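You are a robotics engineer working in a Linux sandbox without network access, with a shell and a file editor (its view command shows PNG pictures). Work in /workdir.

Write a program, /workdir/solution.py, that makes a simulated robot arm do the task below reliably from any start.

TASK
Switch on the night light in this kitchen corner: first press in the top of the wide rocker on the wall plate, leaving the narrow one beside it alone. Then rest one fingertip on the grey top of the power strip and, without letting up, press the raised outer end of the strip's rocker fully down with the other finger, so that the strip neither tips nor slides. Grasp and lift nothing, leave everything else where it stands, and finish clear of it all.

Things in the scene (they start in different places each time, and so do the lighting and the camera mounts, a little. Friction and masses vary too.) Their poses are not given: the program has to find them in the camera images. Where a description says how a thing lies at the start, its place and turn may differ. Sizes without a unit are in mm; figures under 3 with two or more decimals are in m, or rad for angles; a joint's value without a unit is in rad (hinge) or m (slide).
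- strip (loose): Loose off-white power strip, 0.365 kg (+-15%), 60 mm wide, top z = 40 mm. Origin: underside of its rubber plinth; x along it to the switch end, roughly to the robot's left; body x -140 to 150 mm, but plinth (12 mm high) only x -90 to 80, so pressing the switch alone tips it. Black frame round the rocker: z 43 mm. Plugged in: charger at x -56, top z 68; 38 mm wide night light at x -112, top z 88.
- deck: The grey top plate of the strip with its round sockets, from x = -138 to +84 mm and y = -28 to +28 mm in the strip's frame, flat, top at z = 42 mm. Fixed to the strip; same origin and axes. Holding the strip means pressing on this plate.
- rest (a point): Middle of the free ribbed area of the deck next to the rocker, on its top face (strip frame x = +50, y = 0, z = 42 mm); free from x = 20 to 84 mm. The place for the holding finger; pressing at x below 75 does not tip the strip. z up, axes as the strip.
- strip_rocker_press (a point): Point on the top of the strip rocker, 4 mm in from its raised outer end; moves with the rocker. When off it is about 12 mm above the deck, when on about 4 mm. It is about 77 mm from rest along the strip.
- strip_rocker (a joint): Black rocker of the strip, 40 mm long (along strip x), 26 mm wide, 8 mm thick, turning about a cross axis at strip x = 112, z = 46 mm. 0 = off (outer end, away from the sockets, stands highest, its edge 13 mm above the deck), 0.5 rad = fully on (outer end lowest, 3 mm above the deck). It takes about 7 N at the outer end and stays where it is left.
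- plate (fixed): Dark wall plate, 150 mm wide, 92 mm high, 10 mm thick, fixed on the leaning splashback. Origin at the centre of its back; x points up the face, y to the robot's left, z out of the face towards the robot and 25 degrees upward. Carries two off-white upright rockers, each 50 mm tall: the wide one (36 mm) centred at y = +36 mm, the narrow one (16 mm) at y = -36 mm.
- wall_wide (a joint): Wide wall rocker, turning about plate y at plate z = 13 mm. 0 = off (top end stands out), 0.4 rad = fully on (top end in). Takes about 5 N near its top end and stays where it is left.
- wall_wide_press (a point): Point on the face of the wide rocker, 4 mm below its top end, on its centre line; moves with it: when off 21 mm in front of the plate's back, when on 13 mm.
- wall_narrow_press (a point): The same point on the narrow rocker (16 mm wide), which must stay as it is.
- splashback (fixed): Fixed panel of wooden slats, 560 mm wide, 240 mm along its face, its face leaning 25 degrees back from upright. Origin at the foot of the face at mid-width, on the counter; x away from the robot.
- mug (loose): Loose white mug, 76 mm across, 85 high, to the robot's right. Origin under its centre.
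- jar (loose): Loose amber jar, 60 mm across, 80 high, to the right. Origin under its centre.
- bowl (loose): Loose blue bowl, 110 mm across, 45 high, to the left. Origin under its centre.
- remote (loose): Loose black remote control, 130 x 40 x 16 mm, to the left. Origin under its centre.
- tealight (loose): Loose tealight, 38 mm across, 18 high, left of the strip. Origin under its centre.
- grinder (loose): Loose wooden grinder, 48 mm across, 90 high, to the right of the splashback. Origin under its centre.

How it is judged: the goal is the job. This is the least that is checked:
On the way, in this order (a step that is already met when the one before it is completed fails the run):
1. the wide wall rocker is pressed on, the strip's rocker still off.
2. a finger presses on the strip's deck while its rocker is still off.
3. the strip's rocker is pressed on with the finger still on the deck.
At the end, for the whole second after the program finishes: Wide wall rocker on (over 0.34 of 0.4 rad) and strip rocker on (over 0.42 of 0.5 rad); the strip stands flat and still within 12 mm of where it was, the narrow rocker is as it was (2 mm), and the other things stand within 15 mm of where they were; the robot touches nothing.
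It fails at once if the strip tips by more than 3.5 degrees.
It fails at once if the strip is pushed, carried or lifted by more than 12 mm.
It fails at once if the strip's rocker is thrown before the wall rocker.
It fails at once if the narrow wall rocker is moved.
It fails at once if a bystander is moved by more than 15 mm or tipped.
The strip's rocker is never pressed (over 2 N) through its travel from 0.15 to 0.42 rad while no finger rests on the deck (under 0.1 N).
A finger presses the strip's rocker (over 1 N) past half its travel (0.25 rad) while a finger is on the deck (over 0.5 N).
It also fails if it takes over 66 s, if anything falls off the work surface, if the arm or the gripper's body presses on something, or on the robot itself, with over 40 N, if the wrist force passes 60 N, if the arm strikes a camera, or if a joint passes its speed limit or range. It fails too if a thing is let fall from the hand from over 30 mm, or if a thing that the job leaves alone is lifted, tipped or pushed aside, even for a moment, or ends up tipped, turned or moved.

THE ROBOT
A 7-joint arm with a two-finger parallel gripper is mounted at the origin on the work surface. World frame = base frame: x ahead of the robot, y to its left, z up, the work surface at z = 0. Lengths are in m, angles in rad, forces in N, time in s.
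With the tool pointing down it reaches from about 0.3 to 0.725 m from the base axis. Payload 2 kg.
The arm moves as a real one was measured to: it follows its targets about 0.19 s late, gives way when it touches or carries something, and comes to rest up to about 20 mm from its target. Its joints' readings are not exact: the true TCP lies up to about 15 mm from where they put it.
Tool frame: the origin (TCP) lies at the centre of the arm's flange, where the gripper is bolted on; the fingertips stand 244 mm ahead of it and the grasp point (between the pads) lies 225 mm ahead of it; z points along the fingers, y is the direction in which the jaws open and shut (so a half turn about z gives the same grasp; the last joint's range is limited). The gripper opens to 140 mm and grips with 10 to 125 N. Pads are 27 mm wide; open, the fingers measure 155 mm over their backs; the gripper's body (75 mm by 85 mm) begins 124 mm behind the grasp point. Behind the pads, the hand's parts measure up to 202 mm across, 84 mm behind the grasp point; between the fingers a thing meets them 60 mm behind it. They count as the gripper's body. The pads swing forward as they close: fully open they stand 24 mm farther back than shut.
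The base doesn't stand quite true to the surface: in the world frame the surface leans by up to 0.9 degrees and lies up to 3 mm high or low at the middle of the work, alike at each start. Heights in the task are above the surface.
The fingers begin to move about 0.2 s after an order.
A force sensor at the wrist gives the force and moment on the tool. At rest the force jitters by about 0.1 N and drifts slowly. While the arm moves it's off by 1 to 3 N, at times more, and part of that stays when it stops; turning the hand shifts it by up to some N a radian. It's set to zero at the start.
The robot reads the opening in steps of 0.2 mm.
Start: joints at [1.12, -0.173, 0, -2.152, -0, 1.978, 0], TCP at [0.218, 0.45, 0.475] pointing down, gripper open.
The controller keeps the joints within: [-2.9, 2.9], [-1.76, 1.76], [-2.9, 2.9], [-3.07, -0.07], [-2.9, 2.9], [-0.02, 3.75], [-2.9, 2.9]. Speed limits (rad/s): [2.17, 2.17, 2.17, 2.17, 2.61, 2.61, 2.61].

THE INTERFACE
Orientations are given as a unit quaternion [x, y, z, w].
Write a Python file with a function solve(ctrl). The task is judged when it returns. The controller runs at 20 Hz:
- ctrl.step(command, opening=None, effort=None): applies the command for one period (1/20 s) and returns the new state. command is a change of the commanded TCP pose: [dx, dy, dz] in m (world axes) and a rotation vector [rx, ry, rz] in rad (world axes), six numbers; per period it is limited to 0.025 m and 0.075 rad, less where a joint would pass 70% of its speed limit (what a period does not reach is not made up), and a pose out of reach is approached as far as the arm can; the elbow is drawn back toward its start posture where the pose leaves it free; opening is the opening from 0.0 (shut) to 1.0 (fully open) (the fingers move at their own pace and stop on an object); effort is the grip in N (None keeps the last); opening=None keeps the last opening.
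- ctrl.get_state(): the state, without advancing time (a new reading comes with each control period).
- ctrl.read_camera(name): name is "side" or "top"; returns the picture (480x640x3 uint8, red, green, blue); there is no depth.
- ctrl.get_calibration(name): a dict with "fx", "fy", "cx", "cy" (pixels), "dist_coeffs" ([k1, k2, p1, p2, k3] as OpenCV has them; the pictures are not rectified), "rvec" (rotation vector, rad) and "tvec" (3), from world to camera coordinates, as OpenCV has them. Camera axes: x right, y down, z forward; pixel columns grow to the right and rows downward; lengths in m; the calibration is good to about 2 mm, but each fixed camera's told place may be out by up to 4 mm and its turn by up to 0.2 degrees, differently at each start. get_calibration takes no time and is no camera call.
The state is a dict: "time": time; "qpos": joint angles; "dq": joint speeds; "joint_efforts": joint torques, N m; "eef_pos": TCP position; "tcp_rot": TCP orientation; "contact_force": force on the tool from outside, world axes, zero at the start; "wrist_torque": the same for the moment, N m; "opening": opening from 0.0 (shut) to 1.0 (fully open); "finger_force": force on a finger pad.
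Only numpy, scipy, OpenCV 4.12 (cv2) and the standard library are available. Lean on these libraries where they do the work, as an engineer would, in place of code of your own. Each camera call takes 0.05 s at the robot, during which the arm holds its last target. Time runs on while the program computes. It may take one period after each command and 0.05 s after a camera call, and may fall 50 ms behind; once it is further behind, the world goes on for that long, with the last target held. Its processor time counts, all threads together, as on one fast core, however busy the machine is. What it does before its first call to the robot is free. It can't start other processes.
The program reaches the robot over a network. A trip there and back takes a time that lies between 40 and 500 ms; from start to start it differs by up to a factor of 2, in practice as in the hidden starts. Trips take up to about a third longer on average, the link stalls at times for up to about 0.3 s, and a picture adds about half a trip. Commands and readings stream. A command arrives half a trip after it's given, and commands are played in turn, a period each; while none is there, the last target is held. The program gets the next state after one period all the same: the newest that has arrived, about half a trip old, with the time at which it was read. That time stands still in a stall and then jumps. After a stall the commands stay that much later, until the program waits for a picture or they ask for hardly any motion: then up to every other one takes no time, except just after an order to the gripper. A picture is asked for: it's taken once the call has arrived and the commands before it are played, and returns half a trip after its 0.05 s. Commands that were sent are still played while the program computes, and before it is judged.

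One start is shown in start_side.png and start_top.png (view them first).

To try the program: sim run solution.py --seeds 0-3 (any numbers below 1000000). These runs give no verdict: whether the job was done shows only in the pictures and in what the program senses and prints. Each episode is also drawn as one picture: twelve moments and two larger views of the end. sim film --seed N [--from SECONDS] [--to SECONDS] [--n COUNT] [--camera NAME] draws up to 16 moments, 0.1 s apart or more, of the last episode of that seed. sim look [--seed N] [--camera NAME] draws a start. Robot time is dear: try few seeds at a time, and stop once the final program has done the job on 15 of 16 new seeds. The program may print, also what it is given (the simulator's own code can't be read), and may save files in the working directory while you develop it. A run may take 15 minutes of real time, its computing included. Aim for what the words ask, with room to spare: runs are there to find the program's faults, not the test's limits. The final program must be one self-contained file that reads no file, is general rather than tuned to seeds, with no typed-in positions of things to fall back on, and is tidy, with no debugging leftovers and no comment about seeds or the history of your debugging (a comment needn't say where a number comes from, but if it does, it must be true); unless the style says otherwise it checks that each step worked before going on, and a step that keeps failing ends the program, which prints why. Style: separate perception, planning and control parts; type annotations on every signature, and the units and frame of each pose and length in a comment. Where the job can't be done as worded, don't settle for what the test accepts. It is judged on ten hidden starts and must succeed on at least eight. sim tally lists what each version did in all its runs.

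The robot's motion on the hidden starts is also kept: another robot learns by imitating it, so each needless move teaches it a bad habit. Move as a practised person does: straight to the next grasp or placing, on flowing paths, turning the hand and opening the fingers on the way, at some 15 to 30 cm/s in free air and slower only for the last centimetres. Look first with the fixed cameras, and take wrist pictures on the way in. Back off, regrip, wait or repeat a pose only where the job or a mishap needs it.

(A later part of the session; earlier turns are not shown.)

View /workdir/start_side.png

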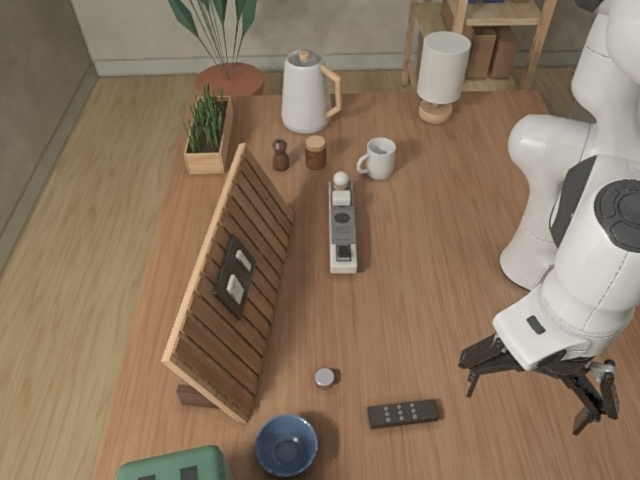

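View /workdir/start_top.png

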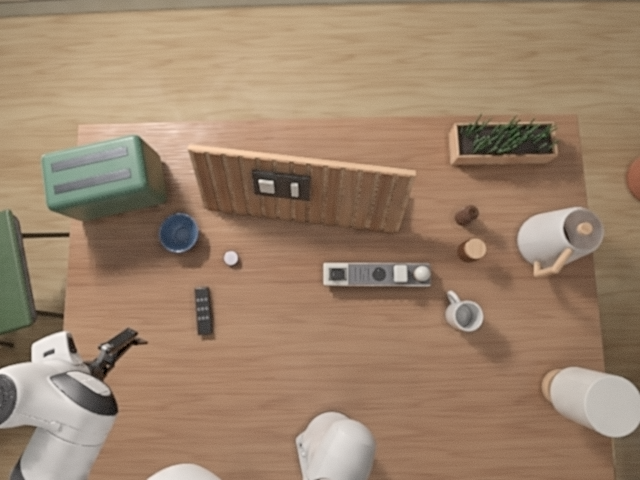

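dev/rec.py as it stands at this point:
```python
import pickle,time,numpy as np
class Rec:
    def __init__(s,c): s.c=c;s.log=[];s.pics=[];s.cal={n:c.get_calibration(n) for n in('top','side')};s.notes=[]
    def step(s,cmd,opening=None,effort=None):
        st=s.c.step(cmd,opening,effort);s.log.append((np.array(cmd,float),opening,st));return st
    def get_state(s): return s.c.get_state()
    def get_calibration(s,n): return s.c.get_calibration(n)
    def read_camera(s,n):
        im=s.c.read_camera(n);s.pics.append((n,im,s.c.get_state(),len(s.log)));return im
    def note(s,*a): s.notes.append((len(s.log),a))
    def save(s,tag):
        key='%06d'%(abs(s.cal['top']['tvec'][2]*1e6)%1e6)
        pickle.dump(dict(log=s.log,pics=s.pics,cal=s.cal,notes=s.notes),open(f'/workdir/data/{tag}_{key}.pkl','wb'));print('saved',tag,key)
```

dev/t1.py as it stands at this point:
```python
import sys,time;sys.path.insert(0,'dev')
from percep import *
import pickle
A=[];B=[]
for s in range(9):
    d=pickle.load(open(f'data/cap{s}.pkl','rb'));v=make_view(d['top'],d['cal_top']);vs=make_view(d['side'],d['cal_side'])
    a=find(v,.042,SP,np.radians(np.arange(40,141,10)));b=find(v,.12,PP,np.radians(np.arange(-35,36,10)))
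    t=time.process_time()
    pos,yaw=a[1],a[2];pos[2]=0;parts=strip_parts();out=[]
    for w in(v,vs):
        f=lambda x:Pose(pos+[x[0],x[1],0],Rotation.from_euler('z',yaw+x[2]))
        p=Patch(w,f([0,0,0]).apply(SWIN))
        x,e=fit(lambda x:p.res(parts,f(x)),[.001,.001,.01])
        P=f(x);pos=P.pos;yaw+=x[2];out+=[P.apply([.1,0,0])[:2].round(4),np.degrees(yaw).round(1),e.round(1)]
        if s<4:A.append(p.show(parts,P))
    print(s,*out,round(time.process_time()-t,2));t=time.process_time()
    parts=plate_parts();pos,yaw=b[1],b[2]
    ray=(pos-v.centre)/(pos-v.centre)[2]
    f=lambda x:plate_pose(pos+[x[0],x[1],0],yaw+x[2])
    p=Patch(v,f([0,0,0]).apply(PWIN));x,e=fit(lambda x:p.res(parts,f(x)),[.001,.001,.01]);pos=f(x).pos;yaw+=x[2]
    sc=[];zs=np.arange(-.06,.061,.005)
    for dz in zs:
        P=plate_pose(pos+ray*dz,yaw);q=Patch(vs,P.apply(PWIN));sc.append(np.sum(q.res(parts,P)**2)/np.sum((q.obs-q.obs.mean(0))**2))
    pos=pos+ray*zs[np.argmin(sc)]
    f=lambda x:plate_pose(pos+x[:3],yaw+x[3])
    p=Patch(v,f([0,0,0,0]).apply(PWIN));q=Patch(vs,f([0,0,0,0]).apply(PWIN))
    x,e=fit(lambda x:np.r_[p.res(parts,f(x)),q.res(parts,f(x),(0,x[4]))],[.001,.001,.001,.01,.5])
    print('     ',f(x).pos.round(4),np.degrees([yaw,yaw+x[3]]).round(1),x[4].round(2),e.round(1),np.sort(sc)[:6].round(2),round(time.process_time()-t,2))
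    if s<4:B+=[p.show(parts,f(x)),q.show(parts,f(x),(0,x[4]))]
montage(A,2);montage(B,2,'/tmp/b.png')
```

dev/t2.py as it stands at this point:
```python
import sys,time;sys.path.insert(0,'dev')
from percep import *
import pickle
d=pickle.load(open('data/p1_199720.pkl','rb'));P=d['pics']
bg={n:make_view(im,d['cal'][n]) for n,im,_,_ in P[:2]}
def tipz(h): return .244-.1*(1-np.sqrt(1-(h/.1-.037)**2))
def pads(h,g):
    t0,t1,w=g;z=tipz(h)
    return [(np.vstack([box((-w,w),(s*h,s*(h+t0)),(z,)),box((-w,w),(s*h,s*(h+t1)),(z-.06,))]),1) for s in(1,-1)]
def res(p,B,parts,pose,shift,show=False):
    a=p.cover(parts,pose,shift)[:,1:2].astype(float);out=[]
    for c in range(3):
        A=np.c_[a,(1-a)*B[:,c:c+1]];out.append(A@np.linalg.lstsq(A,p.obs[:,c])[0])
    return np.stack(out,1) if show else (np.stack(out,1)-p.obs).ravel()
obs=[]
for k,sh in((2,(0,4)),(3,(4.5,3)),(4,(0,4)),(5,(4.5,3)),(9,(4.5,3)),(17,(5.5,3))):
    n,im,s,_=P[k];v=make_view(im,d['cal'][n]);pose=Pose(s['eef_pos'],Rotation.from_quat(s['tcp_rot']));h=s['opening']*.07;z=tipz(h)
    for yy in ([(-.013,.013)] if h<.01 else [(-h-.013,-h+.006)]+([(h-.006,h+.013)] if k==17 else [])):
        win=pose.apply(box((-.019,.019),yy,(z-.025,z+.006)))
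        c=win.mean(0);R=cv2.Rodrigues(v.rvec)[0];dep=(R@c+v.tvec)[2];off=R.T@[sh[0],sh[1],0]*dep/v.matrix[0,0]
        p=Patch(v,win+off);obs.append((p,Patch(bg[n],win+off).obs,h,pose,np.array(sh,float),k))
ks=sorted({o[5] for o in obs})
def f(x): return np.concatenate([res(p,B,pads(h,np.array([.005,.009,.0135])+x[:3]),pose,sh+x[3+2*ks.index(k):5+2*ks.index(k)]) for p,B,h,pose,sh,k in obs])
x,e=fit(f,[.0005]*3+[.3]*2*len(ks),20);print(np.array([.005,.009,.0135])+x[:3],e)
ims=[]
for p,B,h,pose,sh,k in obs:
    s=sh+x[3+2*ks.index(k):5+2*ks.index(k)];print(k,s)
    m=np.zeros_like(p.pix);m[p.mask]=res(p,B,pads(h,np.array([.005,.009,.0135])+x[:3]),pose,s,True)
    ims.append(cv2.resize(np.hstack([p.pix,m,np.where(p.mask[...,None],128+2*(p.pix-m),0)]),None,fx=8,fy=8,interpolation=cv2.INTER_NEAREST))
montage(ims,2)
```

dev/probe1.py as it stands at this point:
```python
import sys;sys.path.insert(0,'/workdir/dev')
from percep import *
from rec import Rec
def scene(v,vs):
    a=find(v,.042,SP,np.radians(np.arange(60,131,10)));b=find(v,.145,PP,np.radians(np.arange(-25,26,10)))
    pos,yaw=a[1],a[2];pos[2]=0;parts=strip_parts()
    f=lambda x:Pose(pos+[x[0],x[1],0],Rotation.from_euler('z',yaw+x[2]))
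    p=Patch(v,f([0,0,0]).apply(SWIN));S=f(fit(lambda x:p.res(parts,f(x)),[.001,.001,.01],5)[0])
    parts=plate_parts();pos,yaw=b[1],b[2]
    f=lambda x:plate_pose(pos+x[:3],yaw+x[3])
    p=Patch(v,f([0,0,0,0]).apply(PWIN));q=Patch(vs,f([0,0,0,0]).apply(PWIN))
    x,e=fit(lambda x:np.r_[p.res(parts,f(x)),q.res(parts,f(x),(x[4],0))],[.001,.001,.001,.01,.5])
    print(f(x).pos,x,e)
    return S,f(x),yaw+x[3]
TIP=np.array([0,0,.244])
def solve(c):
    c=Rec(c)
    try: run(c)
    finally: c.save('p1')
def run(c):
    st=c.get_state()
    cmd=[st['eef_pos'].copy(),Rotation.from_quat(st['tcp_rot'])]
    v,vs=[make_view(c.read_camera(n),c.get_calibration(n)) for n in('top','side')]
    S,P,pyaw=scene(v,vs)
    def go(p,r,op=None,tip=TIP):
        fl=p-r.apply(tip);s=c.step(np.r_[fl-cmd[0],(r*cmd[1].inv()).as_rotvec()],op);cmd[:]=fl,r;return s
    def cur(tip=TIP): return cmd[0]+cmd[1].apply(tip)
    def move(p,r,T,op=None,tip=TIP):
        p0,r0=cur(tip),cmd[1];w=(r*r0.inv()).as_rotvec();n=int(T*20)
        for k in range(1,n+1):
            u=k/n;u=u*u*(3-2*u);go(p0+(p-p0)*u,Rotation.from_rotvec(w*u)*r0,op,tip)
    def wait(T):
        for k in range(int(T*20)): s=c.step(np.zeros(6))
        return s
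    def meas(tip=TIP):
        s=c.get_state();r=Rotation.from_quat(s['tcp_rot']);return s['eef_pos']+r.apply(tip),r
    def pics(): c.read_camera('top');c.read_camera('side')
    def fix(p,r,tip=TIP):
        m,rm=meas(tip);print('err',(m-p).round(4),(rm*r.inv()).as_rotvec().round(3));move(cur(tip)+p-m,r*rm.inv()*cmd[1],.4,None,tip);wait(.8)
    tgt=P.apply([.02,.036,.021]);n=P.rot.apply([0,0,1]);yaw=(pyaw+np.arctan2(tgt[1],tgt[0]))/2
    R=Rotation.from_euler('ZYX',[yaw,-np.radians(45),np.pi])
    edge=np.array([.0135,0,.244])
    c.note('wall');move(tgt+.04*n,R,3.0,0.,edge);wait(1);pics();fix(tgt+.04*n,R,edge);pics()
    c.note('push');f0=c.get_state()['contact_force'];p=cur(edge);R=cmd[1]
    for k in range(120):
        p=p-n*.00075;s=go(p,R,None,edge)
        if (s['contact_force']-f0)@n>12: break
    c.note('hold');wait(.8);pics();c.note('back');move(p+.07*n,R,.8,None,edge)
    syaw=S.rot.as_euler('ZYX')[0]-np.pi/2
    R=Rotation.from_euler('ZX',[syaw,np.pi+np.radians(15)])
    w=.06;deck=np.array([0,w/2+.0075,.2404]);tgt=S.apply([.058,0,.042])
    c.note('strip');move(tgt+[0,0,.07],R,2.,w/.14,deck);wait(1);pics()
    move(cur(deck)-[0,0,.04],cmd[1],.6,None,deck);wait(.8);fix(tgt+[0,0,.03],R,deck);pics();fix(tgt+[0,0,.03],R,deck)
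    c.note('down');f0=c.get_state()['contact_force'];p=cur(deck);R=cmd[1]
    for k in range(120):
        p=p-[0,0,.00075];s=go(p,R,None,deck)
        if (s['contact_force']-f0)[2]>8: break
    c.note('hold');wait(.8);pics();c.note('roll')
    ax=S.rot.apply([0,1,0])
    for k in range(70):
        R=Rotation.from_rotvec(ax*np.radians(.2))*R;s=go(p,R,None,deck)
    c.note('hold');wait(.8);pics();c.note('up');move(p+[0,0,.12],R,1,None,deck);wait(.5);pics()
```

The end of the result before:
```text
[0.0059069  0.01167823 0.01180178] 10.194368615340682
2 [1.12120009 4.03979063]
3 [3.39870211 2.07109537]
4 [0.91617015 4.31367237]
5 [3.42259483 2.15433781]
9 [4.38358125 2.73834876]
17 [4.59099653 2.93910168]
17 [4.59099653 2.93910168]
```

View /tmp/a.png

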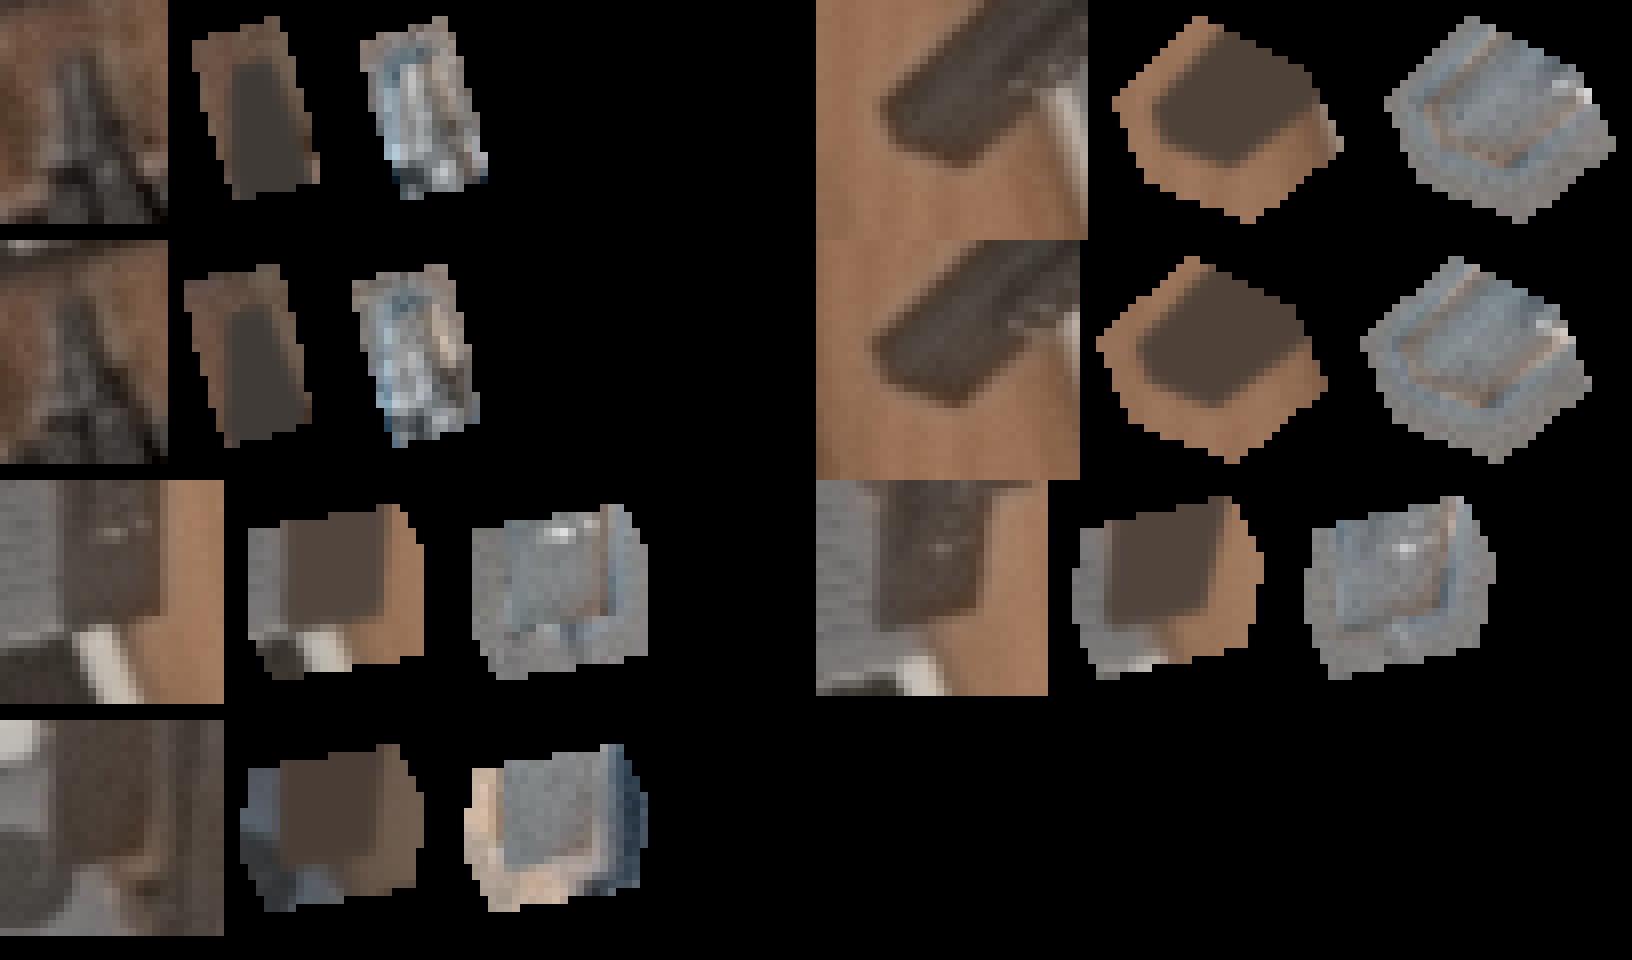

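```bash
cd /workdir; cat > solution.py <<'E'
"""Switch on the night light: the wide wall rocker, then the rocker of the power strip.

Lengths are in m, angles in rad, forces in N and times in s. Frames:
  world  the robot's base: x ahead, y left, z up
  tool   the flange: z along the fingers, y across the jaws
  plate  centre of its back: x up the face, y to the left, z out of the face
  strip  underside of its plinth: x towards the switch end, z up

Neither the cameras' places nor the joint readings are exact, so the fingertips are
measured in the same pictures as the things they are to press and the errors cancel.
"""
from __future__ import annotations

from collections import deque
from dataclasses import dataclass
from typing import Any, Callable, Iterator, Sequence

import cv2
import numpy as np
from scipy.interpolate import BPoly
from scipy.optimize import least_squares
from scipy.spatial.transform import Rotation

Array = np.ndarray
UP = np.array([0.0, 0.0, 1.0])


class StepFailed(Exception):
    """A step of the job did not work; the message says why."""


@dataclass(frozen=True)
class Pose:
    """A frame's origin (m) and orientation, in the world frame."""

    pos: Array
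    rot: Rotation

    def apply(self, points: Array | Sequence[float]) -> Array:
        """Points of this frame (m) in the world frame (m)."""
        return self.rot.apply(points) + self.pos

    def moved(self, by: Array) -> Pose:
        """This pose shifted by a vector (m, world)."""
        return Pose(self.pos + by, self.rot)


def unit(vector: Array) -> Array:
    """The direction of a vector."""
    return vector / np.linalg.norm(vector)


STROKE = 0.140  # m between the pads, fully open
PAD_HALF_WIDTH = 0.0135  # m, tool x
PAD_THICKNESS = 0.0075  # m, tool y


def finger_reach(gap: float) -> float:
    """Tool z (m) of the fingertips at a gap (m) between the pads: they swing on an arc."""
    link, lean = 0.100, 0.0037  # m: the link's length, and its inward lean when shut
    return 0.244 - link + float(np.sqrt(link**2 - (gap / 2 - lean) ** 2))


# ======================================================================================
# Perception: flat-coloured models of the things are drawn and matched to the pictures
# ======================================================================================

Part = tuple[Array, int]  # corners (m, the thing's frame) of a convex solid, and its shade
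WOOD, WHITE, GREY, BLACK = (160, 115, 90), (200, 195, 185), (125, 122, 122), (66, 58, 54)
OVERSAMPLE = 4  # drawn pixels per camera pixel
WALL_LEAN = np.radians(25.0)
WALL_TRAVEL, STRIP_TRAVEL = 0.4, 0.5  # rad, from off to fully on
DECK_HEIGHT = 0.042  # m, strip z
WORK_CENTRE = np.array([0.51, 0.0, 0.0])  # m, world: middle of the arm's reach


@dataclass(frozen=True)
class Model:
    """A thing's solids in drawing order, each shade's rough RGB (0 is the background)
    and the corners (m, the thing's frame) of the region that is compared."""

    parts: list[Part]
    colours: Sequence[tuple[int, int, int]]
    window: Array


def box(x: Sequence[float], y: Sequence[float], z: Sequence[float]) -> Array:
    """Corners of the box with the given bounds (m)."""
    return np.array([[a, b, c] for a in x for b in y for c in z])


def rocker(half_length: float, half_width: float, pivot: Sequence[float], tilt: float,
           floor: float) -> Array:
    """Corners (m) of a rocker tilted (rad) about y at its pivot, cut off below z = floor."""
    corners = box((-half_length, half_length), (-half_width, half_width), (-0.004, 0.004))
    corners = Rotation.from_euler("y", tilt).apply(corners) + pivot
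    corners[:, 2] = np.maximum(corners[:, 2], floor)
    return corners


def plate_model(angle: float = 0.0) -> Model:
    """The wall plate (m, plate frame) with its wide rocker at an angle (rad)."""
    narrow = rocker(0.025, 0.008, (0, -0.036, 0.013), -WALL_TRAVEL / 2, 0.010)
    wide = rocker(0.025, 0.018, (0, 0.036, 0.013), angle - WALL_TRAVEL / 2, 0.010)
    parts = [(box((-0.046, 0.046), (-0.075, 0.075), (0, 0.010)), 1),
             (narrow, 2), (narrow[1::2], 3), (wide, 2), (wide[1::2], 4)]
    return Model(parts, (WOOD, BLACK, WHITE, WHITE, WHITE),
                 box((-0.056, 0.056), (-0.085, 0.085), (-0.003, 0.020)))


def strip_model(angle: float = 0.0) -> Model:
    """The switch half of the strip (m, strip frame) with its rocker at an angle (rad)."""
    turns = np.linspace(0, 2 * np.pi, 16, endpoint=False)
    socket = 0.018 * np.c_[np.cos(turns), np.sin(turns), 0 * turns] + DECK_HEIGHT * UP
    body = box((-0.140, 0.150), (-0.030, 0.030), (0.012, 0.040))
    parts = [(body, 1), (body[1::2], 2),
             (box((-0.138, 0.084), (-0.028, 0.028), (0.040, DECK_HEIGHT)), 3), (socket, 4),
             (box((0.088, 0.136), (-0.017, 0.017), (0.040, 0.043)), 4),
             (box((0.090, 0.134), (-0.015, 0.015), (0.043,)), 5),
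             (rocker(0.020, 0.013, (0.112, 0, 0.046), angle - STRIP_TRAVEL / 2, 0.040), 4)]
    return Model(parts, (WOOD, WHITE, WHITE, GREY, BLACK, GREY),
                 box((-0.025, 0.160), (-0.038, 0.038), (0.012, 0.045)))


def finger_model(gap: float) -> Model:
    """The tapering pads (m, tool frame) at a gap (m); the window is on the -y fingertip."""
    inner, tip, across = gap / 2, finger_reach(gap), (-0.012, 0.012)
    parts = [(np.vstack([box(across, (side * inner, side * (inner + 0.0045)), (tip,)),
                         box(across, (side * inner, side * (inner + 0.012)), (tip - 0.06,))]), 1)
             for side in (1, -1)]
    window = box((-0.019, 0.019), (-inner - 0.014, min(0.014, -inner + 0.014 - gap / 10)),
                 (tip - 0.027, tip + 0.007))
    return Model(parts, (WOOD, BLACK), window)


def plate_pose(pos: Array, yaw: float) -> Pose:
    """The plate at a place (m, world), its splashback turned by yaw (rad) from facing -x."""
    return Pose(pos, Rotation.from_euler("ZY", [yaw, WALL_LEAN - np.pi / 2]))


def strip_pose(pos: Array, yaw: float) -> Pose:
    """The strip at a place (m, world), turned by yaw (rad) from pointing along +y."""
    return Pose(pos, Rotation.from_euler("Z", yaw + np.pi / 2))


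class View:
    """One picture with its camera. `slip` (pixels) is added to every projection."""

    def __init__(self, image: Array, calibration: dict[str, Any], slip: float = 0.0) -> None:
        self.image = np.asarray(image, np.float32)
        self.calibration = calibration
        self.slip = np.array([0.0, slip])
        self.matrix = np.array([[calibration["fx"], 0, calibration["cx"]],
                                [0, calibration["fy"], calibration["cy"]], [0, 0, 1]], float)
        self.distortion, self.rvec, self.tvec = (
            np.array(calibration[key], float) for key in ("dist_coeffs", "rvec", "tvec"))
        self.to_world = Rotation.from_rotvec(self.rvec).inv()
        self.centre = -self.to_world.apply(self.tvec)  # m, world

    def project(self, points: Array) -> Array:
        """Pixels of points (m, world)."""
        pixels = cv2.projectPoints(points.reshape(-1, 3), self.rvec, self.tvec, self.matrix,
                                   self.distortion)[0]
        return pixels[:, 0] + self.slip

    def ray(self, pixel: Array) -> Array:
        """Direction (world) in which a pixel looks."""
        plane = cv2.undistortPoints((pixel - self.slip).reshape(1, 1, 2), self.matrix,
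                                    self.distortion)
        return unit(self.to_world.apply(np.append(plane, 1.0)))


class Patch:
    """The part of a picture that shows a model's window at a pose."""

    def __init__(self, view: View, model: Model, pose: Pose) -> None:
        self.view = view
        outline = view.project(pose.apply(model.window))
        self.corner = np.floor(outline.min(0)).astype(int) - 2
        self.size = np.ceil(outline.max(0)).astype(int) + 3 - self.corner
        mask = np.zeros(self.size[::-1], np.uint8)
        cv2.fillConvexPoly(mask, cv2.convexHull(np.int32(np.round(outline - self.corner))), 1)
        self.mask = mask > 0
        self.pixels = self.cut(view.image)[self.mask]

    def cut(self, image: Array, margin: int = 0) -> Array:
        """This patch's rectangle of an image, widened by a margin (pixels)."""
        return cv2.getRectSubPix(image, (self.size + 2 * margin).tolist(),
                                 (self.corner + (self.size - 1) / 2).tolist())

    def draw(self, model: Model, pose: Pose, slip: float = 0.0) -> Array:
        """The share of each pixel that each shade covers, drawn `slip` pixels lower."""
        corners = self.view.project(pose.apply(np.vstack([c for c, _ in model.parts])))
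        corners = (corners + [0, slip] - self.corner + 0.5) * OVERSAMPLE - 0.5
        corners = np.int32(np.round(corners * 16))
        shades = np.zeros(self.size[::-1] * OVERSAMPLE, np.uint8)
        for solid, shade in model.parts:
            cv2.fillConvexPoly(shades, cv2.convexHull(corners[:len(solid)]), shade, shift=4)
            corners = corners[len(solid):]
        cover = [cv2.resize(cv2.compare(shades, shade, cv2.CMP_EQ), self.size.tolist(),
                            interpolation=cv2.INTER_AREA) for shade in range(len(model.colours))]
        return cv2.GaussianBlur(np.float32(cv2.merge(cover)) / 255, (3, 3), 0.6)

    def misfit(self, model: Model, pose: Pose, slip: float = 0.0) -> Array:
        """Drawing minus picture, each shade taking the colour that fits best."""
        return regress(self.draw(model, pose, slip)[self.mask], self.pixels).ravel()

    def misfit_over(self, empty: Array, model: Model, pose: Pose) -> Array:
        """The same for a one-shade model in front of the picture `empty`, maybe shaded."""
        clear, covered = self.draw(model, pose)[self.mask].T
        behind = self.cut(empty)[self.mask]
        return np.concatenate([regress(np.c_[covered, clear * behind[:, c]], self.pixels[:, c])
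                               for c in range(3)])


def regress(basis: Array, values: Array) -> Array:
    """What is left of the values after a linear fit with the basis' columns."""
    basis = basis.astype(float)
    gram = basis.T @ basis + 1e-3 * np.eye(basis.shape[1])
    return basis @ np.linalg.solve(gram, basis.T @ values) - values


def refine(misfit: Callable[[Array], Array], steps: Array) -> Array:
    """Least-squares fit from zero; steps are changes that move the drawing a little."""
    def scaled(x: Array) -> Array:
        return misfit(x * steps)

    def slopes(x: Array) -> Array:
        return np.column_stack([scaled(x + d) - scaled(x - d) for d in np.eye(len(x)) / 2])

    return steps * least_squares(scaled, np.zeros(len(steps)), slopes, x_scale=5.0, xtol=0.05,
                                 ftol=3e-3, max_nfev=7).x


def contrast(image: Array) -> Array:
    """Log brightness and warmth of an RGB image: both hold up under changes of light."""
    total = image.sum(axis=2) + 30
    return np.float32(np.dstack([np.log(total), 5 * (image[..., 0] - image[..., 2]) / total]))


def spot(view: View, model: Model, pose: Pose, margin: int, shrink: int) -> tuple[float, Array]:
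    """Look for a model within a margin (pixels) of a pose, at 1/shrink of the resolution.

    Returns the correlation and the direction (world) in which the model's origin lies.
    """
    patch = Patch(view, model, pose)
    drawing = patch.draw(model, pose) @ np.float32(model.colours)
    area, template = (
        contrast(cv2.resize(image, None, fx=1 / shrink, fy=1 / shrink,
                            interpolation=cv2.INTER_AREA))
        for image in (patch.cut(view.image, margin), drawing))
    _, score, _, place = cv2.minMaxLoc(cv2.matchTemplate(area, template, cv2.TM_CCOEFF_NORMED))
    return score, view.ray(view.project(pose.pos)[0] + np.multiply(place, shrink) - margin)


def locate(name: str, top: View, side: View, model: Model,
           place: Callable[[Array, float], Pose], height: float) -> tuple[Pose, float]:
    """Find a thing whose origin is at about a height (m, world z).

    Returns its pose, true to the side picture, and the top picture's slip (pixels): the
    disagreement between the two cameras that no choice of depth explains.
    """
    yaws = np.radians(np.arange(-50, 51, 10))
    found = [spot(top, model, place(WORK_CENTRE + height * UP, yaw), 150, 2) for yaw in yaws]
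    best = int(np.argmax([score for score, _ in found]))
    (top_score, top_ray), yaw = found[best], yaws[best]
    pos = top.centre + top_ray * (height - top.centre[2]) / top_ray[2]

    patch = Patch(top, model, place(pos, yaw))
    change = refine(lambda x: patch.misfit(model, place(pos + [*x[:2], 0], yaw + x[2])),
                    np.array([0.002, 0.002, 0.03]))
    pos, yaw = pos + [*change[:2], 0], yaw + change[2]

    top_ray = unit(pos - top.centre)
    side_score, side_ray = spot(side, model, place(pos, yaw), 30, 1)
    if min(top_score, side_score) < 0.4:
        raise StepFailed(f"cannot see the {name} in both pictures")
    depths = np.linalg.lstsq(np.c_[side_ray, -top_ray], top.centre - side.centre, rcond=None)[0]
    pos = side.centre + depths[0] * side_ray
    slip = (top.project(top.centre + top_ray) - top.project(pos))[0, 1]

    above, beside = (Patch(view, model, place(pos, yaw)) for view in (top, side))

    def misfit(x: Array) -> Array:
        pose = place(pos + x[:3], yaw + x[3])
        return np.r_[above.misfit(model, pose, slip + x[4]), beside.misfit(model, pose)]

    change = refine(misfit, np.array([0.002, 0.002, 0.002, 0.02, 0.8]))
    if abs(slip + change[4]) > 8:
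        raise StepFailed(f"the cameras disagree on where the {name} is")
    return place(pos + change[:3], yaw + change[3]), float(slip + change[4])


def finger_likeness(picture: Array, empty: Array) -> Array:
    """Per pixel, from +1 (dark like a finger) to -1 (like the empty scene, maybe shaded)."""
    def distance(colour: Array, dimmest: float, brightest: float) -> Array:
        gain = (picture * colour).sum(-1) / ((colour * colour).sum(-1) + 1)
        return np.linalg.norm(picture - gain.clip(dimmest, brightest)[..., None] * colour, axis=-1)

    lead = distance(empty, 0.65, 1.1) - distance(np.float32(BLACK), 0.3, 1.4)
    return np.float32(np.clip(lead / 15, -1, 1))


def locate_fingers(pictures: Sequence[tuple[View, Array]], flange: Pose, gap: float,
                   axes: Array) -> Array:
    """How far (m, world) the fingertips are from where a flange pose puts them.

    `pictures` pairs each view with its picture of the empty scene, gap (m) is that between
    the pads, and the rows of `axes` are the directions (world) that the views can tell.
    """
    model, margin = finger_model(gap), 18
    tip = flange.apply(model.window.mean(0))
    ticks = np.linspace(-0.024, 0.024, 25)  # m
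    shifts = np.stack(np.meshgrid(*[ticks] * len(axes)), -1).reshape(-1, len(axes)) @ axes
    votes = np.zeros(len(shifts))
    for view, empty in pictures:
        patch = Patch(view, model, flange)
        template = np.float32(2 * patch.draw(model, flange)[..., 1] - 1) * patch.mask
        likeness = finger_likeness(patch.cut(view.image, margin), patch.cut(empty, margin))
        match = cv2.matchTemplate(likeness, template / np.abs(template).sum(), cv2.TM_CCORR)
        slopes = (view.project(tip + 0.01 * np.eye(3)) - view.project(tip)) / 0.01
        column, row = np.int32(np.round(shifts @ slopes) + margin).clip(0, 2 * margin).T
        votes += match[row, column] / len(pictures)
    if votes.max() < 0.3:
        raise StepFailed("cannot see the fingertips")

    rough = shifts[np.argmax(votes)]
    patches = [(Patch(view, model, flange.moved(rough)), empty) for view, empty in pictures]

    def misfit(x: Array) -> Array:
        pose = flange.moved(rough + x @ axes)
        return np.concatenate([patch.misfit_over(empty, model, pose) for patch, empty in patches])

    return rough + refine(misfit, np.full(len(axes), 0.0015)) @ axes


class Eyes:
    """The fixed cameras, and the poses (world) of plate and strip in their first pictures."""

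    def __init__(self, ctrl: Any) -> None:
        self.ctrl = ctrl
        self.top, self.side = self.look("top"), self.look("side")
        self.plate, self.top_slip = locate("wall plate", self.top, self.side, plate_model(),
                                           plate_pose, 0.13)
        self.strip, _ = locate("power strip", self.top, self.side, strip_model(), strip_pose, 0.0)

    def look(self, camera: str, slip: float = 0.0) -> View:
        """Take a picture."""
        return View(self.ctrl.read_camera(camera), self.ctrl.get_calibration(camera), slip)

    def fingers_at_wall(self, flange: Callable[[], Pose]) -> Array:
        """Error (m, world) of the flange pose, from the shut fingers in both cameras."""
        pictures = [(self.look("top", self.top_slip), self.top.image),
                    (self.look("side"), self.side.image)]
        return locate_fingers(pictures, flange(), 0.0, np.eye(3))

    def fingers_at_strip(self, flange: Callable[[], Pose], gap: float) -> Array:
        """The same across the side camera's line of sight; the arm hides them from above."""
        view = self.look("side")
        sight = unit(flange().apply(finger_reach(gap) * UP) - view.centre)
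        across = unit(np.cross(sight, UP))
        return locate_fingers([(view, self.side.image)], flange(), gap,
                              np.array([across, np.cross(sight, across)]))


# ======================================================================================
# Planning: where the fingertips go. A tip pose is the place (m, world) of a chosen point
# on the fingertips together with the orientation of the tool.
# ======================================================================================

PERIOD = 0.05  # s
CRUISE_SPEED, TURN_SPEED = 0.27, 0.7  # m/s and rad/s in free air
RAMP_TIME = 0.5  # s to speed up or slow down

WALL_TIP = np.array([PAD_HALF_WIDTH, 0.0, finger_reach(0.0)])  # m, tool: upper edge of the tips
WALL_SPOT = np.array([0.019, 0.036, 0.0208])  # m, plate: on the wide rocker's face when off
WALL_PITCH = np.radians(50.0)  # of the fingers below level
WALL_STANDOFF = 0.050  # m before the rocker, where the fingers are looked at

REST_X, PRESS_X = 0.042, 0.125  # m, strip x: the holding fingertip, the pressing fingertip
STRIP_GAP = PRESS_X - REST_X - PAD_THICKNESS  # m between the pads
REST_TIP = np.array([0.0, STRIP_GAP / 2 + PAD_THICKNESS, finger_reach(STRIP_GAP)])  # m, tool
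REST_ROLL = np.radians(13.0)  # keeps the pressing finger clear of the raised rocker
HOVER_HEIGHT, FINISH_HEIGHT = 0.065, 0.130  # m above the deck


def wall_goal(plate: Pose) -> Pose:
    """Tip pose on the wide rocker, heading halfway between square to it and straight out
    from the base, which keeps the nearly stretched wrist from twisting."""
    pos, inward = plate.apply(WALL_SPOT), plate.rot.apply(-UP)
    heading = (np.arctan2(inward[1], inward[0]) + np.arctan2(pos[1], pos[0])) / 2
    return Pose(pos, Rotation.from_euler("ZYX", [heading, WALL_PITCH - np.pi / 2, np.pi]))


def rest_goal(strip: Pose) -> Pose:
    """Tip pose on the deck: jaws along the strip, the -y finger raised over the rocker."""
    hand = Rotation.from_euler("ZX", [-np.pi / 2, np.pi + REST_ROLL])
    return Pose(strip.apply([REST_X, 0.0, DECK_HEIGHT]), strip.rot * hand)


def glide(start: Pose, goal: Pose, via: Sequence[Array] = ()) -> Iterator[Pose]:
    """One tip pose per period along a Bezier curve with inner control points (m, world)."""
    curve = BPoly(np.array([start.pos, *via, goal.pos])[:, None], [0, 1])
    points = curve(np.linspace(0, 1, 100))
    lengths = np.r_[0, np.cumsum(np.linalg.norm(np.diff(points, axis=0), axis=1))]
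    turn = (goal.rot * start.rot.inv()).as_rotvec()
    cruise = max(lengths[-1] / CRUISE_SPEED, np.linalg.norm(turn) / TURN_SPEED, RAMP_TIME)
    speeds = np.convolve(np.ones(round(cruise / PERIOD)), np.hanning(round(RAMP_TIME / PERIOD) + 2))
    for share in np.cumsum(speeds[1:-1]) / speeds.sum():
        pos = np.array([np.interp(share * lengths[-1], lengths, axis) for axis in points.T])
        yield Pose(pos, Rotation.from_rotvec(share * turn) * start.rot)


# ======================================================================================
# Control
# ======================================================================================

LAG_PERIODS = 7  # from giving a command to seeing its effect
CREEP_SPEED, APPROACH_SPEED = 0.014, 0.10  # m/s: onto a surface, and at most towards it
TOUCH_FORCE = 1.0  # N
WALL_FORCE = 14.0  # N: more than the wall rocker needs, so it is at its stop
HOLD_FORCE = 28.0  # N on the strip, both fingers together
ARM_STIFFNESS = np.array([1500.0, 1500.0, 2200.0])  # N/m at the fingertips, world axes


class Servo:
    """Turns errors into steps, allowing for the steps whose effect is not yet seen."""

    def __init__(self) -> None:
        self.pending: deque[Array] = deque([np.zeros(3)], maxlen=LAG_PERIODS)

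    def step(self, error: Array) -> Array:
        """This period's share of an error (m or rad, world axes)."""
        self.pending.append(0.25 * (error - np.sum(self.pending, axis=0)))
        return self.pending[-1]


class Arm:
    """Commands and measures the pose (world) of `tip`, a point (m) of the tool frame."""

    def __init__(self, ctrl: Any) -> None:
        self.ctrl = ctrl
        self.tip = WALL_TIP
        self.offset = np.zeros(3)  # m, world: true place minus the joints' reading
        self.state = ctrl.get_state()
        self.stalled = False
        self.target = self.flange()  # as commanded, without the offset

    def flange(self) -> Pose:
        """The flange's latest measured pose."""
        state = self.ctrl.get_state()
        return Pose(state["eef_pos"] + self.offset, Rotation.from_quat(state["tcp_rot"]))

    def measured(self) -> Pose:
        """The tip's latest measured pose."""
        flange = self.flange()
        return Pose(flange.apply(self.tip), flange.rot)

    def commanded(self) -> Pose:
        """The tip pose last commanded."""
        return Pose(self.target.apply(self.tip) + self.offset, self.target.rot)

    def force(self) -> Array:
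        """Force on the tool (N, world), with the sensor's drift."""
        return np.array(self.state["contact_force"])

    def pad_force(self) -> float:
        """Force (N) on both pads together."""
        return 2 * float(self.state["finger_force"])

    def command(self, pose: Pose, gap: float | None = None) -> None:
        """Command a tip pose, and optionally a gap (m) between the pads, for one period."""
        target = Pose(pose.pos - self.offset - pose.rot.apply(self.tip), pose.rot)
        change = np.r_[target.pos - self.target.pos,
                       (target.rot * self.target.rot.inv()).as_rotvec()]
        state = self.ctrl.step(change, None if gap is None else gap / STROKE)
        self.stalled = state["time"] <= self.state["time"]
        self.state, self.target = state, target

    def nudge(self, shift: Array, turn: Array) -> None:
        """Shift (m) the command and turn it (rad) about the tip, in world axes. While the
        link is stalled, hold still, so that no blind commands pile up."""
        pose = self.commanded()
        self.command(Pose(pose.pos + shift, Rotation.from_rotvec(turn) * pose.rot))
        while self.stalled:
            self.command(self.commanded())

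    def travel(self, goal: Pose, via: Sequence[Array] = (), gap: float | None = None) -> None:
        """Glide to a tip pose and come to rest; the gap (m) is set once clear of the start."""
        start = self.commanded()
        for pose in glide(start, goal, via):
            self.command(pose, gap if np.linalg.norm(pose.pos - start.pos) > 0.05 else None)
        for _ in range(round(2.0 / PERIOD)):
            if np.abs(self.state["dq"]).max() < 0.08 and not self.stalled:
                break
            self.command(goal)

    def touch(self, goal: Pose, direction: Array, tolerance: float) -> Array:
        """Approach a tip pose along a direction (world) until the fingers touch, entering
        the last millimetres only within a tolerance (m) of the line.

        Returns the force sensor's reading (N, world) from just before the touch.
        """
        steer, align = Servo(), Servo()
        advances = deque([0.0], maxlen=LAG_PERIODS)
        readings = deque([self.force()], maxlen=10)
        for _ in range(round(10.0 / PERIOD)):
            if self.pad_force() > TOUCH_FORCE:
                return np.median(readings, axis=0)
            readings.append(self.force())
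            now = self.measured()
            ahead = (goal.pos - now.pos) @ direction
            aside = goal.pos - now.pos - ahead * direction
            if ahead < -0.015:
                raise StepFailed("the fingers met nothing where the surface was seen")
            speed = np.clip(3.0 * (ahead - sum(advances) - 0.004), CREEP_SPEED, APPROACH_SPEED)
            if ahead < 0.012:
                speed *= np.clip(2 - np.linalg.norm(aside) / tolerance, 0, 1)
            advances.append(min(speed * PERIOD, advances[-1] + 0.001))
            self.nudge(advances[-1] * direction + steer.step(aside),
                       align.step((goal.rot * now.rot.inv()).as_rotvec()))
        raise StepFailed("the fingers could not be brought onto their line of approach")


def push_wall_rocker(arm: Arm, goal: Pose, inward: Array) -> float:
    """Push along `inward` (world) up to the rocker's stop; returns how far (m) it gave."""
    zero = arm.touch(goal, inward, 0.003)
    first = arm.measured().pos
    for _ in range(round(0.035 / CREEP_SPEED / PERIOD)):
        if (zero - arm.force()) @ inward > WALL_FORCE:
            break
        arm.nudge(CREEP_SPEED * PERIOD * inward, np.zeros(3))
    return float((arm.measured().pos - first) @ inward)


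def roll_onto_rocker(arm: Arm, goal: Pose, axis: Array) -> None:
    zero = arm.touch(goal, -UP, 0.0015)
    print('touch', (arm.measured().pos-goal.pos).round(4)); arm.ctrl.note('touch')
    hold = Servo()
    rolling = False
    for _ in range(200):
        force = arm.force() - zero
        rolling = rolling or force[2] > 0.7 * HOLD_FORCE
        roll = np.arcsin(-arm.measured().rot.apply([0, 1, 0])[2])
        if roll < np.radians(1.8): break
        arm.nudge(hold.step((force - HOLD_FORCE * UP) / ARM_STIFFNESS), rolling * np.radians(3.5) * PERIOD * axis)
    arm.ctrl.note('unroll')
    for _ in range(8):
        arm.nudge(np.zeros(3), -np.radians(0.8) * axis)


def solve(ctrl: Any) -> None:
    cv2.setNumThreads(1)
    arm, eyes = Arm(ctrl), Eyes(ctrl)
    goal, inward = wall_goal(eyes.plate), eyes.plate.rot.apply(-UP)
    arm.travel(goal.moved(-WALL_STANDOFF * inward), gap=0.0)
    arm.offset += eyes.fingers_at_wall(arm.flange); print('offset', arm.offset.round(4)); ctrl.note('wall')
    print('gave', push_wall_rocker(arm, goal, inward), eyes.plate.rot.inv().apply(arm.measured().pos-eyes.plate.pos).round(4)); ctrl.note('leave')
    rest = rest_goal(eyes.strip)
    hover = rest.moved(HOVER_HEIGHT * UP)
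    arm.tip = REST_TIP
    arm.travel(hover, [arm.commanded().pos - 0.08 * inward, hover.pos + 0.05 * UP], STRIP_GAP)
    arm.offset += eyes.fingers_at_strip(arm.flange, STRIP_GAP); print('offset', arm.offset.round(4)); ctrl.note('strip')
    roll_onto_rocker(arm, rest, eyes.strip.rot.apply([0, 1, 0])); ctrl.note('lift')
    arm.travel(rest.moved(FINISH_HEIGHT * UP))
    eyes.look('side'); eyes.look('top')
E
cat > dev/t3.py <<'E'
import sys,time,pickle;sys.path[:0]=['.','dev']
import solution as S,numpy as np,cv2
from scipy.spatial.transform import Rotation
cv2.setNumThreads(1)
for s in range(9):
    d=pickle.load(open(f'data/cap{s}.pkl','rb'));v=S.View(d['top'],d['cal_top']);vs=S.View(d['side'],d['cal_side'])
    t=time.process_time();P,a=S.locate('p',v,vs,S.plate_model(),S.plate_pose,.13);t1=time.process_time();Q,b=S.locate('s',v,vs,S.strip_model(),S.strip_pose,0)
    print(s,P.pos.round(4),np.degrees(P.rot.as_euler('ZYX')[0]).round(1),round(a,2),Q.apply([.1,0,0]).round(4),np.degrees(Q.rot.as_euler('ZYX')[0]).round(1),round(b,2),'%.2f %.2f'%(t1-t,time.process_time()-t1))
    if s==4: slip=a
d=pickle.load(open('data/p1_199720.pkl','rb'));P=d['pics']
fl=lambda s:S.Pose(s['eef_pos'],Rotation.from_quat(s['tcp_rot']))
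for k in(2,4):
    t=time.process_time()
    print(S.locate_fingers([(S.View(P[k][1],d['cal']['top'],slip),np.float32(P[0][1])),(S.View(P[k+1][1],d['cal']['side']),np.float32(P[1][1]))],fl(P[k][2]),0,np.eye(3)),time.process_time()-t)
E
OMP_NUM_THREADS=1 python3 dev/t3.py
```

```text
0 [0.6964 0.0348 0.1427] -7.9 -2.53 [0.4081 0.103  0.0041] 101.1 -2.09 0.93 1.15
1 [0.6928 0.0478 0.1521] -9.4 2.21 [0.505  0.0918 0.0113] 92.6 2.27 1.46 0.96
2 [0.6334 0.1077 0.1422] 14.3 -0.3 [ 0.5025 -0.0265 -0.0009] 106.9 0.2 1.21 1.14
3 [ 0.6061 -0.0502  0.1436] 15.5 -0.31 [ 0.4352 -0.0357  0.0035] 89.0 -0.31 0.92 1.07
4 [0.5958 0.076  0.1478] 17.9 -0.07 [0.4136 0.1104 0.0086] 101.7 -0.03 1.53 1.35
5 [ 0.6701 -0.002   0.1443] 11.6 0.36 [ 0.4506 -0.0511  0.0019] 123.4 0.74 1.14 1.52
6 [0.6384 0.2103 0.1432] 13.7 0.44 [0.5359 0.0988 0.0006] 102.0 0.28 1.09 1.07
7 [0.6663 0.056  0.1424] 1.4 -0.17 [0.4168 0.1801 0.001 ] 105.4 -0.34 1.13 2.01
8 [0.6688 0.2256 0.1483] 19.4 -0.69 [ 0.5938 -0.0678  0.007 ] 76.4 -0.42 1.19 0.93
[-0.00622689 -0.00059904 -0.00830818] 1.5929950920000024
[-0.00613134 -0.0009384  -0.00897686] 0.11124017399999886
```

```bash
cd /workdir; OPENBLAS_NUM_THREADS=1 OMP_NUM_THREADS=1 python3 -m cProfile -s tottime dev/t3.py | head -45
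```

```text
0 [0.6964 0.0348 0.1427] -7.9 -2.53 [0.4081 0.103  0.0041] 101.1 -2.09 1.09 1.21
1 [0.6928 0.0478 0.1521] -9.4 2.21 [0.505  0.0918 0.0113] 92.6 2.27 1.43 1.04
2 [0.6334 0.1077 0.1422] 14.3 -0.3 [ 0.5025 -0.0265 -0.0009] 106.9 0.2 1.33 1.21
3 [ 0.6061 -0.0502  0.1436] 15.5 -0.31 [ 0.4352 -0.0357  0.0035] 89.0 -0.31 0.88 1.06
4 [0.5958 0.076  0.1478] 17.9 -0.07 [0.4136 0.1104 0.0086] 101.7 -0.03 1.29 1.36
5 [ 0.6701 -0.002   0.1443] 11.6 0.36 [ 0.4506 -0.0511  0.0019] 123.4 0.74 1.06 1.27
6 [0.6384 0.2103 0.1432] 13.7 0.44 [0.5359 0.0988 0.0006] 102.0 0.28 1.02 0.92
7 [0.6663 0.056  0.1424] 1.4 -0.17 [0.4168 0.1801 0.001 ] 105.4 -0.34 1.03 1.74
8 [0.6688 0.2256 0.1483] 19.4 -0.69 [ 0.5938 -0.0678  0.007 ] 76.4 -0.42 1.09 1.01
[-0.00622689 -0.00059904 -0.00830818] 0.4473028659999976
[-0.00613134 -0.0009384  -0.00897686] 0.09886377500000165
         973638 function calls (956573 primitive calls) in 24.339 seconds

   Ordered by: internal time

   ncalls  tottime  percall  cumtime  percall filename:lineno(function)
    13260   12.296    0.001   12.296    0.001 {compare}
      220    4.165    0.019    4.165    0.019 {matchTemplate}
    13692    1.148    0.000    1.148    0.000 {resize}
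     3014    0.847    0.000    0.847    0.000 {projectPoints}
     2476    0.448    0.000   15.309    0.006 solution.py:191(draw)
     2464    0.388    0.000    0.690    0.000 solution.py:216(regress)
     2152    0.280    0.000   14.726    0.007 solution.py:204(misfit)
        1    0.259    0.259   24.351   24.351 t3.py:1(<module>)
     2195    0.225    0.000    0.225    0.000 {method 'reduce' of 'numpy.ufunc' objects}
      511    0.225    0.000    0.225    0.000 {built-in method marshal.loads}
       10    0.216    0.022    0.216    0.022 {built-in method _pickle.load}
     7278    0.182    0.000    0.182    0.000 {built-in method numpy.asarray}
     2476    0.155    0.000    0.155    0.000 {GaussianBlur}
     1013    0.149    0.000    0.149    0.000 {method 'read' of '_io.BufferedReader' objects}
      606    0.143    0.000    0.143    0.000 {getRectSubPix}
     2765    0.127    0.000    0.127    0.000 solution.py:39(apply)
    14742    0.127    0.000    0.127    0.000 {fillConvexPoly}
     2464    0.120    0.000    0.220    0.000 _linalg.py:382(solve)
    95/92    0.114    0.001    0.127    0.001 {built-in method _imp.create_dynamic}
      134    0.106    0.001    0.129    0.001 _decomp_svd.py:16(svd)
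     5539    0.079    0.000    0.079    0.000 {built-in method numpy.zeros}
     2476    0.070    0.000    0.070    0.000 {merge}
    14742    0.063    0.000    0.063    0.000 {convexHull}
      817    0.063    0.000    0.085    0.000 solution.py:136(plate_pose)
      432    0.059    0.000    0.301    0.001 solution.py:235(contrast)
      849    0.059    0.000    0.089    0.000 solution.py:141(strip_pose)
     1113    0.058    0.000    0.072    0.000 _index_tricks_impl.py:344(__getitem__)
     3014    0.051    0.000    0.907    0.000 solution.py:160(project)
     2480    0.048    0.000    0.082    0.000 shape_base.py:220(vstack)
```

```bash
cd /workdir; python3 - <<'E'
s=open('solution.py').read()
s=s.replace("""cv2.resize(cv2.compare(shades, shade, cv2.CMP_EQ), self.size.tolist(),""","""cv2.resize((shades == shade) * np.uint8(255), self.size.tolist(),""")
s=s.replace("150, 2)","150, 3)")
open('solution.py','w').write(s)
E
OPENBLAS_NUM_THREADS=1 OMP_NUM_THREADS=1 python3 -m cProfile -s tottime dev/t3.py | head -28
cat > dev/run.py <<'E'
import sys,os;sys.path[:0]=['/workdir','/workdir/dev']
import solution
from rec import Rec
def solve(c):
    c=Rec(c)
    try: solution.solve(c)
    finally: c.save(open('/workdir/dev/tag').read().strip())
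E
```

```text
0 [0.6963 0.0348 0.1427] -7.9 -2.52 [0.4081 0.103  0.0041] 101.0 -2.09 0.47 0.49
1 [0.6927 0.0478 0.1522] -9.5 2.2 [0.505  0.0918 0.0112] 92.6 2.27 0.40 0.38
2 [0.6333 0.1076 0.1418] 14.2 -0.35 [ 0.5025 -0.0264 -0.0006] 107.0 0.21 0.35 0.37
3 [ 0.6061 -0.0502  0.1437] 15.5 -0.31 [ 0.4352 -0.0358  0.0034] 89.0 -0.31 0.39 0.42
4 [0.5957 0.076  0.1474] 18.0 -0.16 [0.4136 0.1105 0.0089] 101.7 -0.11 0.39 0.35
5 [ 0.6701 -0.0018  0.1443] 11.6 0.38 [ 0.4505 -0.051   0.0016] 123.4 0.68 0.37 0.51
6 [0.6384 0.2104 0.1432] 13.7 0.43 [0.5359 0.0989 0.0008] 102.0 0.28 0.38 0.39
7 [0.6663 0.056  0.1423] 1.4 -0.18 [0.4168 0.18   0.0008] 105.4 -0.36 0.34 0.46
8 [0.6688 0.2256 0.1483] 19.5 -0.7 [ 0.5938 -0.068   0.0067] 76.4 -0.44 0.40 0.36
[-0.00626262 -0.00061315 -0.00833986] 0.8388680210000015
[-0.00615892 -0.00101261 -0.00906914] 0.0648971110000005
         949955 function calls (932890 primitive calls) in 10.970 seconds

   Ordered by: internal time

   ncalls  tottime  percall  cumtime  percall filename:lineno(function)
      220    2.819    0.013    2.819    0.013 {matchTemplate}
    13455    1.063    0.000    1.063    0.000 {resize}
     2939    0.756    0.000    0.756    0.000 {projectPoints}
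     2401    0.703    0.000    2.919    0.001 solution.py:191(draw)
        1    0.658    0.658   10.980   10.980 t3.py:1(<module>)
     2333    0.304    0.000    0.499    0.000 solution.py:216(regress)
     2105    0.235    0.000    3.304    0.002 solution.py:204(misfit)
     7086    0.230    0.000    0.230    0.000 {built-in method numpy.asarray}
    95/92    0.226    0.002    0.248    0.003 {built-in method _imp.create_dynamic}
     1013    0.170    0.000    0.170    0.000 {method 'read' of '_io.BufferedReader' objects}
      511    0.162    0.000    0.162    0.000 {built-in method marshal.loads}
     2401    0.153    0.000    0.153    0.000 {GaussianBlur}
```

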